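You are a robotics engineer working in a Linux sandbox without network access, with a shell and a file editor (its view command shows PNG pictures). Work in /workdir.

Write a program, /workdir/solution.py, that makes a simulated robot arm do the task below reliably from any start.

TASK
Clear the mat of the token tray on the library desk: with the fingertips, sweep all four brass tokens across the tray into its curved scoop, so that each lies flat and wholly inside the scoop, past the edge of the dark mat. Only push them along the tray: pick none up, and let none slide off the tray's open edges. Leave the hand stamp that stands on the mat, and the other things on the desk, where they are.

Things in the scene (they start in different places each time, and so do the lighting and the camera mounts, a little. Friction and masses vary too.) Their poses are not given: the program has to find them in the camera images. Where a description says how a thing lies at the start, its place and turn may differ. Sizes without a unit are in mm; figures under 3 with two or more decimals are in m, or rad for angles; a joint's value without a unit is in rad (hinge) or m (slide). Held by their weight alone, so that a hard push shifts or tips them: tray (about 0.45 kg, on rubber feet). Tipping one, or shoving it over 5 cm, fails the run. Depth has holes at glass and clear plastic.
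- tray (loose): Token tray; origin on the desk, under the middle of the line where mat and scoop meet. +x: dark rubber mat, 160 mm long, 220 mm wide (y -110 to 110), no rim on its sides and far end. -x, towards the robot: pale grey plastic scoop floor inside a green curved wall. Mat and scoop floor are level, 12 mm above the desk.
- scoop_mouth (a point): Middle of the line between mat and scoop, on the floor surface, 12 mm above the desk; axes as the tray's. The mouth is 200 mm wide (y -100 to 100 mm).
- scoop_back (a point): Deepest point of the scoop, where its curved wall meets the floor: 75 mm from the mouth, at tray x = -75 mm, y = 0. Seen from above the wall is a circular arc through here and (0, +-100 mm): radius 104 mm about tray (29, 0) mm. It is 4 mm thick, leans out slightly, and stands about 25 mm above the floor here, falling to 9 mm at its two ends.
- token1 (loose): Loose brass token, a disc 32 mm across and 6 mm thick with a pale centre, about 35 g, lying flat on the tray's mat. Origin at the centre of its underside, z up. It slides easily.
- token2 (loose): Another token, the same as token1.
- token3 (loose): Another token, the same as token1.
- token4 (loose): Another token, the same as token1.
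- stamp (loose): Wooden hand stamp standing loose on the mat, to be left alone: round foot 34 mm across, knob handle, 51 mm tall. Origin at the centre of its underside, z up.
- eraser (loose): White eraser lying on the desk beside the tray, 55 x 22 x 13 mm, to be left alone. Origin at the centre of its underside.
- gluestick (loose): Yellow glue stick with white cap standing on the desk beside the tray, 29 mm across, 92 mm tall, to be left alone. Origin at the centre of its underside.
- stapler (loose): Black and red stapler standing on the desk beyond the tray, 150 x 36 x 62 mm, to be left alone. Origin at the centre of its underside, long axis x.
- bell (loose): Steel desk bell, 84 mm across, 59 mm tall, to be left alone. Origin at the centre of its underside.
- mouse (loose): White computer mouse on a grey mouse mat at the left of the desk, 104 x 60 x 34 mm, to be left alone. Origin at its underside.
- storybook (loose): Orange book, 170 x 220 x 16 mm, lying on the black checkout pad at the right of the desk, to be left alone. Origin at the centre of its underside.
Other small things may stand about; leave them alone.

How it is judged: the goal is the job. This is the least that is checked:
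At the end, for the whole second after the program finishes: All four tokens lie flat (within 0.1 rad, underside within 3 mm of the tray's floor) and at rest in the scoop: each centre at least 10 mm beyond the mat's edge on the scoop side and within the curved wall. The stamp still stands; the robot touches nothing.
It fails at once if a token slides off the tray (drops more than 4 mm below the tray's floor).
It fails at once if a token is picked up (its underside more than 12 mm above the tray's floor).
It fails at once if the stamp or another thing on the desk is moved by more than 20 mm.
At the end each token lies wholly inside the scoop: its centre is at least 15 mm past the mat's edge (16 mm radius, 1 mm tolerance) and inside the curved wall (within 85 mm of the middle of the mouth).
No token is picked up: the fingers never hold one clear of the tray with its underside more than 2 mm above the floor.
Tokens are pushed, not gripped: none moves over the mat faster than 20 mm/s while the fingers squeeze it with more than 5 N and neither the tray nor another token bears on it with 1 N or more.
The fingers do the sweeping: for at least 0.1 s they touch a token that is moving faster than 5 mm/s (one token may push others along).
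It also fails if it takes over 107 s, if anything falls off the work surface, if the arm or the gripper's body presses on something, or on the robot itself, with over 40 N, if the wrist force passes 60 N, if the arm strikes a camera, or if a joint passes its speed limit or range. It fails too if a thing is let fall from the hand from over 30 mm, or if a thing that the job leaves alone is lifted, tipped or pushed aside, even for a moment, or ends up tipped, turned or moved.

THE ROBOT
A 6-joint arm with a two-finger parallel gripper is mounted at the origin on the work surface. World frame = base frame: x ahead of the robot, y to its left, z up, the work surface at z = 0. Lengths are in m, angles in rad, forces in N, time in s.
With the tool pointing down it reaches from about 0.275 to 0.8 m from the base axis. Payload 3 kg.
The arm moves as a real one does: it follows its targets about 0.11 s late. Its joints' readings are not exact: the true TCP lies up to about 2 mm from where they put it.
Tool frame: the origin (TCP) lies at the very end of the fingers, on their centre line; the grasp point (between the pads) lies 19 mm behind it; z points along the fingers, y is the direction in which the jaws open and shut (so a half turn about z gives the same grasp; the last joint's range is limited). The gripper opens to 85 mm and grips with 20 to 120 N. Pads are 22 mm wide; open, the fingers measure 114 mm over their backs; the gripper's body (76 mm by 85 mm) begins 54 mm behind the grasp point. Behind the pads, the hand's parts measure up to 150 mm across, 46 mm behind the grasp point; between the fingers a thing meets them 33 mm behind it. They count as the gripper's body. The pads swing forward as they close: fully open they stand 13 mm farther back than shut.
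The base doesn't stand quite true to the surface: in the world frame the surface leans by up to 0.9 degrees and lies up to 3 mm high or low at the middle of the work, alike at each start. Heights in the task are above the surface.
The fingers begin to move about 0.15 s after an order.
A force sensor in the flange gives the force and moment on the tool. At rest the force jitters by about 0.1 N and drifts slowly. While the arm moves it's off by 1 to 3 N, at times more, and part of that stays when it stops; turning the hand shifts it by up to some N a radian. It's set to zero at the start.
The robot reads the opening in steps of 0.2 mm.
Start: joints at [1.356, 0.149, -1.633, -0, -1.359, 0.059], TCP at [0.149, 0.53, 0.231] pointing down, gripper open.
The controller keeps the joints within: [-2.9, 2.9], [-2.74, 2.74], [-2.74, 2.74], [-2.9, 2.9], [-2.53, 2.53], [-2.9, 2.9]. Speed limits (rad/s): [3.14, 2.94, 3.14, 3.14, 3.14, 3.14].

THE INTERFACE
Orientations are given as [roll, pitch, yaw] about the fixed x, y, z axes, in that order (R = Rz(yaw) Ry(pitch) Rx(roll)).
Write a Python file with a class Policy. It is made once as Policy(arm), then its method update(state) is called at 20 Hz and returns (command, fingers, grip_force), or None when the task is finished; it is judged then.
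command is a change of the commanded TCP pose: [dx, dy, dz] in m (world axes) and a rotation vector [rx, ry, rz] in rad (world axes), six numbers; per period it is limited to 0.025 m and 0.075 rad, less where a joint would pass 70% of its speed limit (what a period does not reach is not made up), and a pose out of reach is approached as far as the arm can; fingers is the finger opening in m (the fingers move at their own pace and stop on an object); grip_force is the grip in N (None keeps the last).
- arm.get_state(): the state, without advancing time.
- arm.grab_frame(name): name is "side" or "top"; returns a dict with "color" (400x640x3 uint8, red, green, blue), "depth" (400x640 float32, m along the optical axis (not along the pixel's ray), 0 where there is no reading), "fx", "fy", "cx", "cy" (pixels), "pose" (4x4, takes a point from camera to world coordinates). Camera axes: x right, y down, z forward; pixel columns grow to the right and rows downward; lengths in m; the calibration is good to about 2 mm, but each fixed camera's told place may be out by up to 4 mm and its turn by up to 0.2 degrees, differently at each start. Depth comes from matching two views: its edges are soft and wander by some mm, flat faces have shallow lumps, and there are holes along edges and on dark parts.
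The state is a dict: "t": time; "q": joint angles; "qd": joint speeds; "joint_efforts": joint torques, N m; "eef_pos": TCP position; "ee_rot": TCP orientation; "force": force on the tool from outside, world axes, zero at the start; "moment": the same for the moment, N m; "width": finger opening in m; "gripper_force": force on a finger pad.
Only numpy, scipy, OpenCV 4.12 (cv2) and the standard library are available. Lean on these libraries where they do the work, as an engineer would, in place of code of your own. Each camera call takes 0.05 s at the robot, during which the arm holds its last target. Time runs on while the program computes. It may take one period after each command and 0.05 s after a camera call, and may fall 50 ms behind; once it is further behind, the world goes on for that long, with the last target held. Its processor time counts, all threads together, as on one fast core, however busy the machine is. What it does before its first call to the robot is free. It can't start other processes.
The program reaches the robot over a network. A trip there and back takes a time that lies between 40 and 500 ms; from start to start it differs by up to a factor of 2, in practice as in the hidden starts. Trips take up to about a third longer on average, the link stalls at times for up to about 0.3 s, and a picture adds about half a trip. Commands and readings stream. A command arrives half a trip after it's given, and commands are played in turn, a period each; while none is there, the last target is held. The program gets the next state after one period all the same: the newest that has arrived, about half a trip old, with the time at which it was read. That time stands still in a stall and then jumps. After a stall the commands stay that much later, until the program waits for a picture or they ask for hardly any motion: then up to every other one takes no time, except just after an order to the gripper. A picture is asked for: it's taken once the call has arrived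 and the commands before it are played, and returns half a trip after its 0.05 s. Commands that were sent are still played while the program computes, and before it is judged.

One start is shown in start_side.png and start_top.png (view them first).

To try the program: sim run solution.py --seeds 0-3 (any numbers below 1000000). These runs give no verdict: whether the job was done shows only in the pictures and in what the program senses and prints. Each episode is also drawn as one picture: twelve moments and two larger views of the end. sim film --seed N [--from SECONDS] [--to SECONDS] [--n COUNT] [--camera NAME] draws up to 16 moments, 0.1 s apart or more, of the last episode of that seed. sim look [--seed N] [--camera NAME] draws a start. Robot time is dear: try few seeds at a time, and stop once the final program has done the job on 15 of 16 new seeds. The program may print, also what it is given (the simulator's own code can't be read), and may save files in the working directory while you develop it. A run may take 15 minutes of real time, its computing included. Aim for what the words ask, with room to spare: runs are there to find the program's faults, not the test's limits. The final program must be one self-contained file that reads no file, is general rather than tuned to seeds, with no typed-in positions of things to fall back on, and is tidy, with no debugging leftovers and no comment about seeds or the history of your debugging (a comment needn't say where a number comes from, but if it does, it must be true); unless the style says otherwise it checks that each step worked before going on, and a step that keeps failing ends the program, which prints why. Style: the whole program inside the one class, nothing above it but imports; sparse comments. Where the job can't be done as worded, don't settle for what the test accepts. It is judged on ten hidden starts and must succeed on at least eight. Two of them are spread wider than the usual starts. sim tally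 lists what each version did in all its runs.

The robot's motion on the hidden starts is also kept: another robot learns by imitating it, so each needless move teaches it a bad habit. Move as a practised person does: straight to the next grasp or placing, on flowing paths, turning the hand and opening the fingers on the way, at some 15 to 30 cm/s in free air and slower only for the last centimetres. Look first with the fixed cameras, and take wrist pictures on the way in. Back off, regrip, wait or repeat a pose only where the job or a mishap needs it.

View /workdir/start_side.png

View /workdir/start_top.png

```bash
cd /workdir; ls -la; sim --help; sim run --help; sim look --help; sim film --help; nproc; python3 -c "import cv2,scipy,sys;print(cv2.__version__,scipy.__version__,sys.version)"
```

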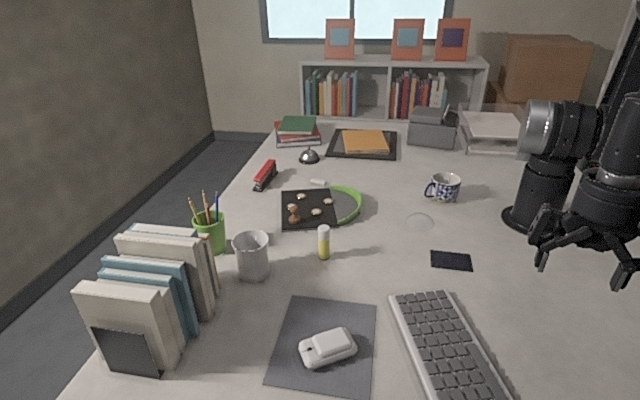

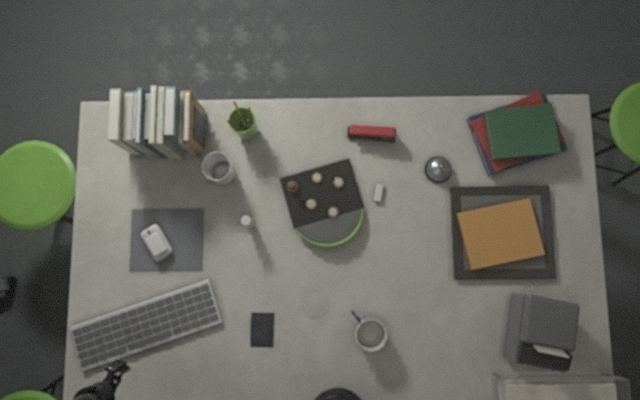

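```text
total 708
drwxr-xr-x  3 agent agent   4096 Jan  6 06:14 .
drwxr-xr-x 23 root  root    4096 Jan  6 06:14 ..
drwxr-xr-x  2 agent agent   4096 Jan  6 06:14 pics
-rw-r--r--  1 agent agent 367178 Jan  1  1970 start_side.png
-rw-r--r--  1 agent agent 343236 Jan  1  1970 start_top.png
usage: sim [-h] {run,look,film,tally} ...

positional arguments:
  {run,look,film,tally}

options:
  -h, --help            show this help message and exit
usage: sim run [-h] [--seeds SEEDS] [--film] program

positional arguments:
  program

options:
  -h, --help     show this help message and exit
  --seeds SEEDS
  --film
usage: sim look [-h] [--seed SEED] [--camera CAMERA]

options:
  -h, --help       show this help message and exit
  --seed SEED
  --camera CAMERA
usage: sim film [-h] [--seed SEED] [--from START] [--to STOP] [--n N]
                [--camera CAMERA]

options:
  -h, --help       show this help message and exit
  --seed SEED
  --from START
  --to STOP
  --n N
  --camera CAMERA
4
4.12.0 1.16.1 3.13.15 (main, Aug  5 2026, 12:25:43) [GCC 15.3.0]
```

```bash
cd /workdir; mkdir -p data; cat > cap.py <<'E'
import numpy as np, pickle, time, os, glob
class Policy:
    def __init__(s, arm): s.arm=arm
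    def update(s, st):
        fr=[(n,s.arm.grab_frame(n),s.arm.get_state()['t']) for n in ('top','side','top','side')]
        print(st, [f[2] for f in fr])
        k=len(glob.glob('data/c*.pkl'))
        h=int(abs(fr[0][1]['pose'].sum())*1e9)%100000
        print('hash',h)
        pickle.dump((st,fr),open(f'data/c{h}.pkl','wb'))
        return None
E
sim run cap.py --seeds 0-7; ls data pics
```

```text
seed 0: ran (2.55 s)
  peaks (forces smoothed over 0.04 s; joint_speed as a share of its limit): {'wrist_N': 0.02, 'joint_speed': 0.0}
  printed:
    {'t': 0.0, 'q': array([ 1.35590477e+00,  1.49605827e-01, -1.63354033e+00,  8.27443861e-05,
           -1.35949999e+00,  5.88946739e-02]), 'qd': array([ 0.00092035, -0.00050426, -0.00189612, -0.00070313, -0.00142698,
           -0.00015201]), 'joint_efforts': array([-1.58713886e-01, -2.53211934e+01,  2.53507612e+01, -7.18546103e-01,
           -2.23206615e-03,  3.20625450e-03]), 'eef_pos': array([0.14861787, 0.5292843 , 0.23075185]), 'ee_rot': array([-3.14157392e+00,  1.05643450e-03,  1.29699271e+00]), 'force': array([0., 0., 0.]), 'moment': array([-5.39419678e-05, -7.58980720e-04,  4.59115331e-04]), 'gripper_force': 0.0, 'width': 0.08537399999999999} [0.2083, 0.525, 0.8583, 1.15]
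    hash 7652
seed 1: ran (2.2 s)
  peaks (forces smoothed over 0.04 s; joint_speed as a share of its limit): {'wrist_N': 0.02, 'joint_speed': 0.0}
  printed:
    {'t': 0.0, 'q': array([ 1.35590724e+00,  1.49608089e-01, -1.63354377e+00,  8.02876195e-05,
           -1.35949930e+00,  5.89012023e-02]), 'qd': array([-0.00056552,  0.00054318, -0.0015792 ,  0.00010171,  0.00270776,
            0.00172283]), 'joint_efforts': array([-1.56980252e-01, -2.53316767e+01,  2.53547179e+01, -7.17358860e-01,
            6.60214376e-03,  7.45318216e-03]), 'eef_pos': array([0.14861703, 0.5292832 , 0.23074903]), 'ee_rot': array([-3.14157662e+00,  1.06129127e-03,  1.29698917e+00]), 'force': array([0., 0., 0.]), 'moment': array([0.00879702, 0.00586434, 0.00331481]), 'gripper_force': 0.0, 'width': 0.08537399999999999} [0.1583, 0.4, 0.6167, 0.85]
    hash 27474
seed 2: ran (2.75 s)
  peaks (forces smoothed over 0.04 s; joint_speed as a share of its limit): {'wrist_N': 0.02, 'joint_speed': 0.0}
  printed:
    {'t': 0.0, 'q': array([ 1.35591056e+00,  1.49608174e-01, -1.63354219e+00,  8.25142250e-05,
           -1.35950198e+00,  5.89031824e-02]), 'qd': array([-0.00083347, -0.00079836,  0.00162204,  0.00096639,  0.00166661,
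           -0.00173196]), 'joint_efforts': array([-1.58685166e-01, -2.53387237e+01,  2.53504487e+01, -7.18705475e-01,
           -1.50665900e-03, -5.75024583e-03]), 'eef_pos': array([0.14861455, 0.52928364, 0.23074966]), 'ee_rot': array([-3.14157452e+00,  1.06259978e-03,  1.29699004e+00]), 'force': array([0., 0., 0.]), 'moment': array([-0.00013504,  0.00127801,  0.00096374]), 'gripper_force': 0.0, 'width': 0.08537399999999999} [0.2833, 0.6167, 0.9667, 1.3583]
    hash 34906
seed 3: ran (2.33 s)
  peaks (forces smoothed over 0.04 s; joint_speed as a share of its limit): {'wrist_N': 0.02, 'joint_speed': 0.0}
  printed:
    {'t': 0.0, 'q': array([ 1.35590817e+00,  1.49607730e-01, -1.63354465e+00,  8.22337379e-05,
           -1.35949597e+00,  5.88999018e-02]), 'qd': array([-1.18733331e-03,  1.23798667e-03,  4.90796572e-04,  1.39411294e-03,
           -5.98291497e-05, -1.22736723e-03]), 'joint_efforts': array([-1.65376286e-01, -2.53505633e+01,  2.53486477e+01, -7.09736448e-01,
            2.26585366e-03, -1.13800122e-03]), 'eef_pos': array([0.14861609, 0.52928414, 0.2307487 ]), 'ee_rot': array([-3.14157455e+00,  1.05860442e-03,  1.29699099e+00]), 'force': array([0., 0., 0.]), 'moment': array([-0.0069254 ,  0.00108471,  0.00527941]), 'gripper_force': 0.0, 'width': 0.08537399999999999} [0.1917, 0.4417, 0.7167, 0.9583]
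    hash 66414
seed 4: ran (2.74 s)
  peaks (forces smoothed over 0.04 s; joint_speed as a share of its limit): {'wrist_N': 0.02, 'joint_speed': 0.0}
  printed:
    {'t': 0.0, 'q': array([ 1.35590782e+00,  1.49608193e-01, -1.63354288e+00,  8.42127862e-05,
           -1.35949878e+00,  5.88997336e-02]), 'qd': array([-0.00038896,  0.00067322, -0.00035552, -0.00076798, -0.00062708,
            0.00035911]), 'joint_efforts': array([-1.60079376e-01, -2.53449265e+01,  2.53486119e+01, -7.15535165e-01,
           -8.65622894e-03, -4.36630888e-03]), 'eef_pos': array([0.14861563, 0.52928403, 0.23074922]), 'ee_rot': array([-3.14157271e+00,  1.06021805e-03,  1.29699039e+00]), 'force': array([0., 0., 0.]), 'moment': array([ 0.00122851, -0.00229773,  0.01075224]), 'gripper_force': 0.0, 'width': 0.08537399999999999} [0.275, 0.6583, 0.9833, 1.3167]
    hash 6462
seed 5: ran (2.36 s)
  peaks (forces smoothed over 0.04 s; joint_speed as a share of its limit): {'wrist_N': 0.02, 'joint_speed': 0.0}
  printed:
    {'t': 0.0, 'q': array([ 1.35590836e+00,  1.49605576e-01, -1.63354353e+00,  7.84698635e-05,
           -1.35949831e+00,  5.88966323e-02]), 'qd': array([ 0.00042974,  0.0024321 , -0.0007919 , -0.00172665,  0.00102688,
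           -0.00018579]), 'joint_efforts': array([-1.59288606e-01, -2.53595788e+01,  2.53406045e+01, -7.11850437e-01,
           -1.08019082e-02,  3.73038612e-03]), 'eef_pos': array([0.14861712, 0.5292838 , 0.23075062]), 'ee_rot': array([-3.14157817e+00,  1.05744751e-03,  1.29699523e+00]), 'force': array([0., 0., 0.]), 'moment': array([-0.01034785, -0.00363945, -0.00088282]), 'gripper_force': 0.0, 'width': 0.08537399999999999} [0.1167, 0.5167, 0.7583, 0.9917]
    hash 86681
seed 6: ran (2.29 s)
  peaks (forces smoothed over 0.04 s; joint_speed as a share of its limit): {'wrist_N': 0.02, 'joint_speed': 0.0}
  printed:
    {'t': 0.0, 'q': array([ 1.35590455e+00,  1.49605171e-01, -1.63354361e+00,  8.11748826e-05,
           -1.35950280e+00,  5.89027564e-02]), 'qd': array([-0.0013157 ,  0.00201695,  0.00041394, -0.00093763, -0.00032373,
            0.00051941]), 'joint_efforts': array([-1.62565313e-01, -2.53457703e+01,  2.53499198e+01, -7.08043324e-01,
            6.14435980e-03,  3.58326904e-03]), 'eef_pos': array([0.14861799, 0.52928198, 0.23075067]), 'ee_rot': array([-3.14157578e+00,  1.06176907e-03,  1.29698474e+00]), 'force': array([0., 0., 0.]), 'moment': array([ 0.00127989, -0.00692495,  0.00477501]), 'gripper_force': 0.0, 'width': 0.08537399999999999} [0.175, 0.4333, 0.6833, 0.925]
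    hash 78999
seed 7: ran (2.56 s)
  peaks (forces smoothed over 0.04 s; joint_speed as a share of its limit): {'wrist_N': 0.02, 'joint_speed': 0.0}
  printed:
    {'t': 0.0, 'q': array([ 1.35590546e+00,  1.49608277e-01, -1.63354414e+00,  7.75220359e-05,
           -1.35949876e+00,  5.88974316e-02]), 'qd': array([-0.00101095,  0.00024557,  0.00036918,  0.00038464,  0.00214633,
           -0.00139404]), 'joint_efforts': array([-1.60286961e-01, -2.53367569e+01,  2.53434400e+01, -7.00419176e-01,
           -7.63235339e-03, -1.11093885e-02]), 'eef_pos': array([0.14861883, 0.52928279, 0.23074888]), 'ee_rot': array([-3.14157931e+00,  1.06115170e-03,  1.29699173e+00]), 'force': array([0., 0., 0.]), 'moment': array([ 0.00816053, -0.00284442, -0.00753465]), 'gripper_force': 0.0, 'width': 0.08537399999999999} [0.2333, 0.5583, 0.8667, 1.175]
    hash 65553
8 run
data:
c27474.pkl
c34906.pkl
c6462.pkl
c65553.pkl
c66414.pkl
c7652.pkl
c78999.pkl
c86681.pkl

pics:
```

```bash
cd /workdir; i=0; for h in 7652 27474 34906 66414 6462 86681 78999 65553; do mv data/c$h.pkl data/s$i.pkl; i=$((i+1)); done
cat > v.py <<'E'
import numpy as np,pickle,cv2
np.set_printoptions(precision=4,suppress=True)
rows=[]
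for i in range(8):
    st,fr=pickle.load(open(f'data/s{i}.pkl','rb'))
    r=[]
    for n,f,t in fr[:2]:
        if i<2: print(n,f['fx'],f['fy'],f['cx'],f['cy'],'\n',f['pose'])
        P=np.linalg.inv(f['pose'])@[0.55,0,0,1]
        u=int(P[0]/P[2]*f['fx']+f['cx']);v=int(P[1]/P[2]*f['fy']+f['cy'])
        c=f['color'][v-70:v+70,u-90:u+90,::-1]
        r.append(cv2.resize(c,None,fx=2.6,fy=2.6,interpolation=cv2.INTER_CUBIC))
    rows.append(np.hstack(r))
cv2.imwrite('a.png',np.vstack([np.hstack(rows[i:i+2]) for i in range(0,8,2)]))
E
python3 v.py
```

View /workdir/a.png

```text
top 487.76665715702063 487.76665715702063 325.95363094524424 205.00702925565955 
 [[-0.0059 -0.9893  0.1459  0.4195]
 [-1.      0.0059 -0.0001  0.0082]
 [-0.0008 -0.1459 -0.9893  1.4664]
 [ 0.      0.      0.      1.    ]]
side 380.97408240369214 380.97408240369214 318.8556939608047 193.9281999291206 
 [[-0.9742 -0.1288  0.1853  0.4192]
 [-0.2246  0.4745 -0.8511  0.9857]
 [ 0.0217 -0.8708 -0.4912  0.6071]
 [ 0.      0.      0.      1.    ]]
top 487.76665715702063 487.76665715702063 325.95363094524424 205.00702925565955 
 [[-0.02   -0.9881  0.1525  0.4046]
 [-0.9998  0.0206  0.0023  0.018 ]
 [-0.0054 -0.1524 -0.9883  1.4892]
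 [ 0.      0.      0.      1.    ]]
side 380.97408240369214 380.97408240369214 318.8556939608047 193.9281999291206 
 [[-0.9795 -0.0884  0.1811  0.4188]
 [-0.201   0.4919 -0.8471  1.0002]
 [-0.0143 -0.8661 -0.4996  0.6213]
 [ 0.      0.      0.      1.    ]]
```

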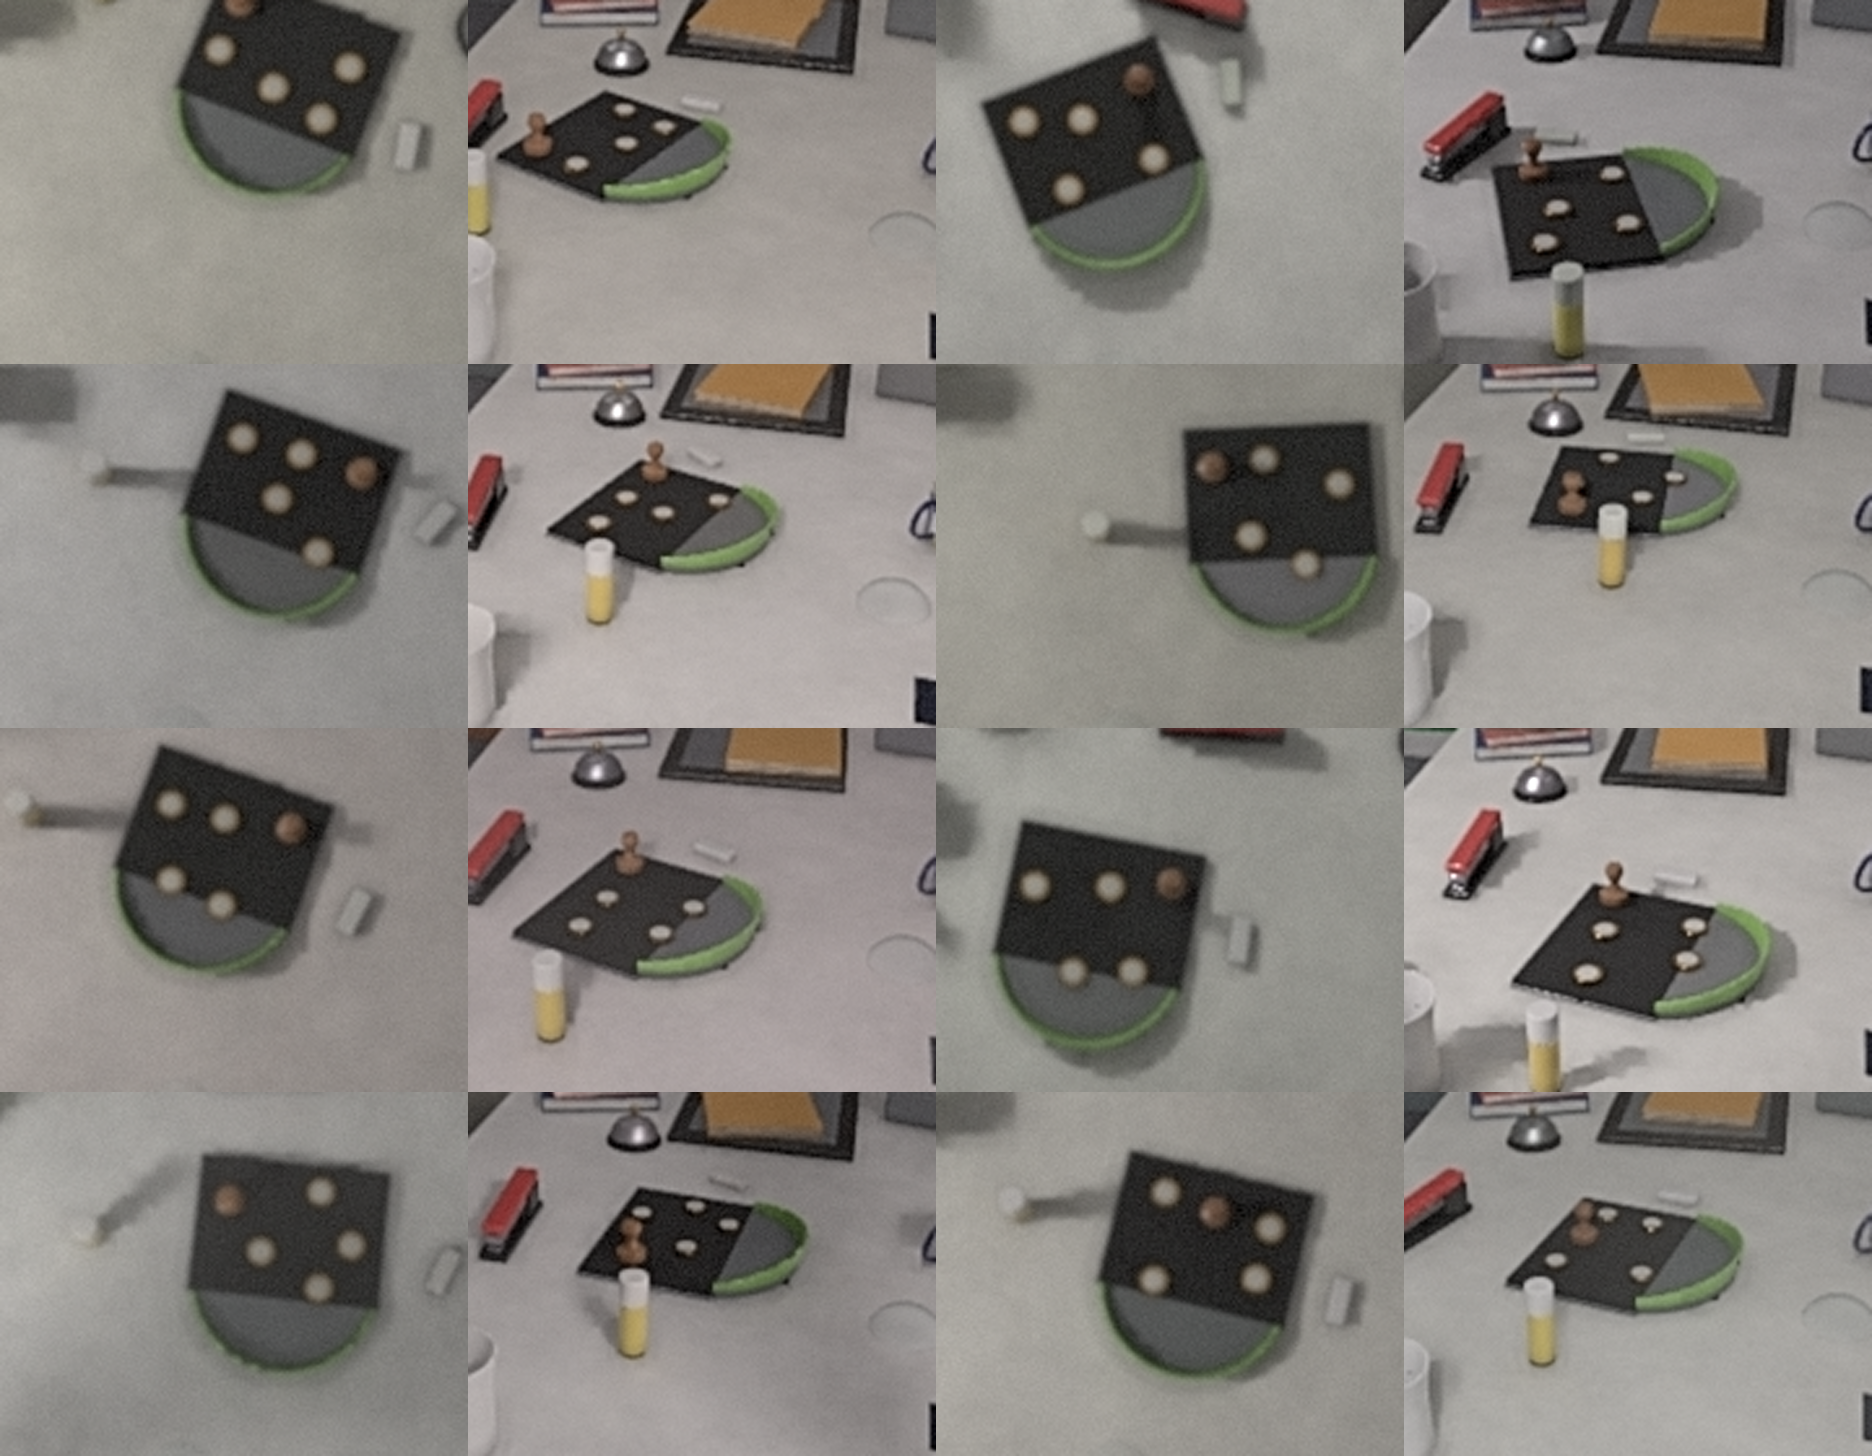

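```bash
cd /workdir; cat > geo.py <<'E'
import numpy as np, pickle
from scipy.spatial.transform import Rotation as R
class Policy:
    def __init__(s, arm): s.arm=arm; s.g=None
    def update(s, st):
        s.st=st
        if s.g is None:
            s.p=st['eef_pos'].copy(); s.r=R.from_euler('xyz',st['ee_rot']); s.g=s.run(); s.w=0.085
        return next(s.g,None)
    def go(s,p,r,n):
        d=(np.array(p)-s.p); dr=(r*s.r.inv()).as_rotvec()
        u=np.linspace(0,1,n+1); u=np.diff(3*u*u-2*u**3)
        for k in u: yield np.r_[d*k,dr*k],s.w,20
        s.p=np.array(p); s.r=r
        for k in range(14): yield np.zeros(6),s.w,20
    def run(s):
        out=[]
        for w,yaw in ((0.02,np.pi/2),(0.0,np.pi/2),(0.02,0)):
            s.w=w
            yield from s.go([0.42,0.60,0.36],R.from_euler('xyz',[np.pi,0,yaw]),40)
            out.append((s.st,s.arm.grab_frame('side'))); print(s.st['eef_pos'],s.st['q'],s.st['width'])
        pickle.dump(out,open('data/geo.pkl','wb'))
E
sim run geo.py --seeds 1
cat > v2.py <<'E'
import numpy as np,pickle,cv2
from scipy.spatial.transform import Rotation as R
o=pickle.load(open('data/geo.pkl','rb')); ims=[]
for st,f in o:
    # rectify onto vertical plane through the TCP
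    a=np.arange(-90,90,.3);h=np.arange(150,-20,-.3);A,H=np.meshgrid(a,h)
    P=st['eef_pos']+np.stack([A,0*A,H],-1)/1000
    C=(P-f['pose'][:3,3])@f['pose'][:3,:3]
    im=cv2.remap(f['color'][...,::-1].copy(),(C[...,0]/C[...,2]*f['fx']+f['cx']).astype('f4'),(C[...,1]/C[...,2]*f['fy']+f['cy']).astype('f4'),cv2.INTER_CUBIC)
    im=(255*(im/255.)**.6).astype('u1')
    for x in range(-80,90,10): cv2.line(im,(int((x+90)/.3),0),(int((x+90)/.3),999),(0,255,0) if x==0 else (255,150,0),1)
    for z in range(0,150,10): cv2.line(im,(0,int((150-z)/.3)),(999,int((150-z)/.3)),(0,255,0) if z%50==0 else (255,150,0),1)
    ims.append(im)
cv2.imwrite('a.png',np.vstack([np.hstack(ims),np.hstack([cv2.resize(f['color'][...,::-1],(600,375)) for s,f in o])]))
E
python3 v2.py
cat > v3.py <<'E'
import numpy as np,pickle,cv2
np.set_printoptions(precision=4,suppress=True)
ims=[]
for i in range(8):
    st,fr=pickle.load(open(f'data/s{i}.pkl','rb'))
    for n,f,t in fr[:2]:
        v,u=np.mgrid[:400,:640];d=f['depth']
        P=np.stack([(u-f['cx'])/f['fx']*d,(v-f['cy'])/f['fy']*d,d],-1)@f['pose'][:3,:3].T+f['pose'][:3,3]
        m=(d>0)&(P[...,0]>.25)&(P[...,0]<.8)&(abs(P[...,1])<.4)&(abs(P[...,2])<.03)
        Q=P[m];A=np.c_[Q[:,0]-.55,Q[:,1],np.ones(len(Q))];k=np.ones(len(Q),bool)
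        for th in (.01,.006,.004,.004,.004):
            c=np.linalg.lstsq(A[k],Q[k,2],rcond=None)[0];r=Q[:,2]-A@c;k=abs(r)<th
        print(i,n,c*1000,r[k].std()*1000)
        if i<2:
            H=P[...,2]-(P[...,0]-.55)*c[0]-P[...,1]*c[1]-c[2]
            im=cv2.applyColorMap(np.clip((H+.01)/.05*255,0,255).astype('u1'),cv2.COLORMAP_TURBO);im[d==0]=0;ims.append(im)
cv2.imwrite('b.png',np.vstack([np.hstack(ims[:2]),np.hstack(ims[2:])]))
E
python3 v3.py
```

View /workdir/a.png

View /workdir/b.png

```text
seed 1: ran (10.12 s)
  peaks (forces smoothed over 0.04 s; joint_speed as a share of its limit): {'wrist_N': 0.67, 'joint_speed': 0.37}
  printed:
    [0.42041431 0.59982157 0.36011341] [ 1.00362406e+00  6.84394239e-01 -6.79234535e-01  8.44929494e-05
     -1.77790145e+00 -5.66600131e-01] 0.020087999999999998
    [0.42056843 0.60005896 0.36079734] [ 1.00362166e+00  6.84398590e-01 -6.77842904e-01  8.22834565e-05
     -1.77795082e+00 -5.66603338e-01] 0.0
    [0.4203428  0.5997057  0.36079829] [ 1.00362434e+00  6.84392260e-01 -6.77850209e-01  7.76495588e-05
     -1.77926024e+00  1.00441613e+00] 0.020087999999999998
seed 1 drawn, picture: /workdir/pics/film_9_1.png
1 run
0 top [-3.7141  3.0279  1.711 ] 2.1233087579519965
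0 side [-8.6211  3.2683  1.0015] 1.6629212033885876
1 top [-6.449   6.3222  0.8686] 2.136182453144455
1 side [-8.7147  1.2486  0.6489] 1.6875795373682596
2 top [-3.0006  1.6026  3.4916] 2.141231012199978
2 side [-2.1047  2.0163  2.0775] 1.675607653521681
3 top [-4.4579 -1.9645  2.3708] 2.1309113410533995
3 side [-5.8616 -2.2191  7.2083] 1.6174271771678836
4 top [-6.9697  0.8788 -1.0934] 2.141935168087021
4 side [-8.1831  2.7575 -0.6798] 1.6543052142505523
5 top [-6.0218  2.9076  2.4783] 2.1388976789297294
5 side [-7.4426  3.0138  4.5314] 1.722302020014999
6 top [-4.5651 -1.4497  7.5413] 2.130750331975654
6 side [-3.0174  1.0232  6.0288] 1.6204067859805764
7 top [-4.4751  1.3216 -1.2588] 2.1294752138674387
7 side [-4.3235  0.6633  3.8993] 1.637803870528671
```

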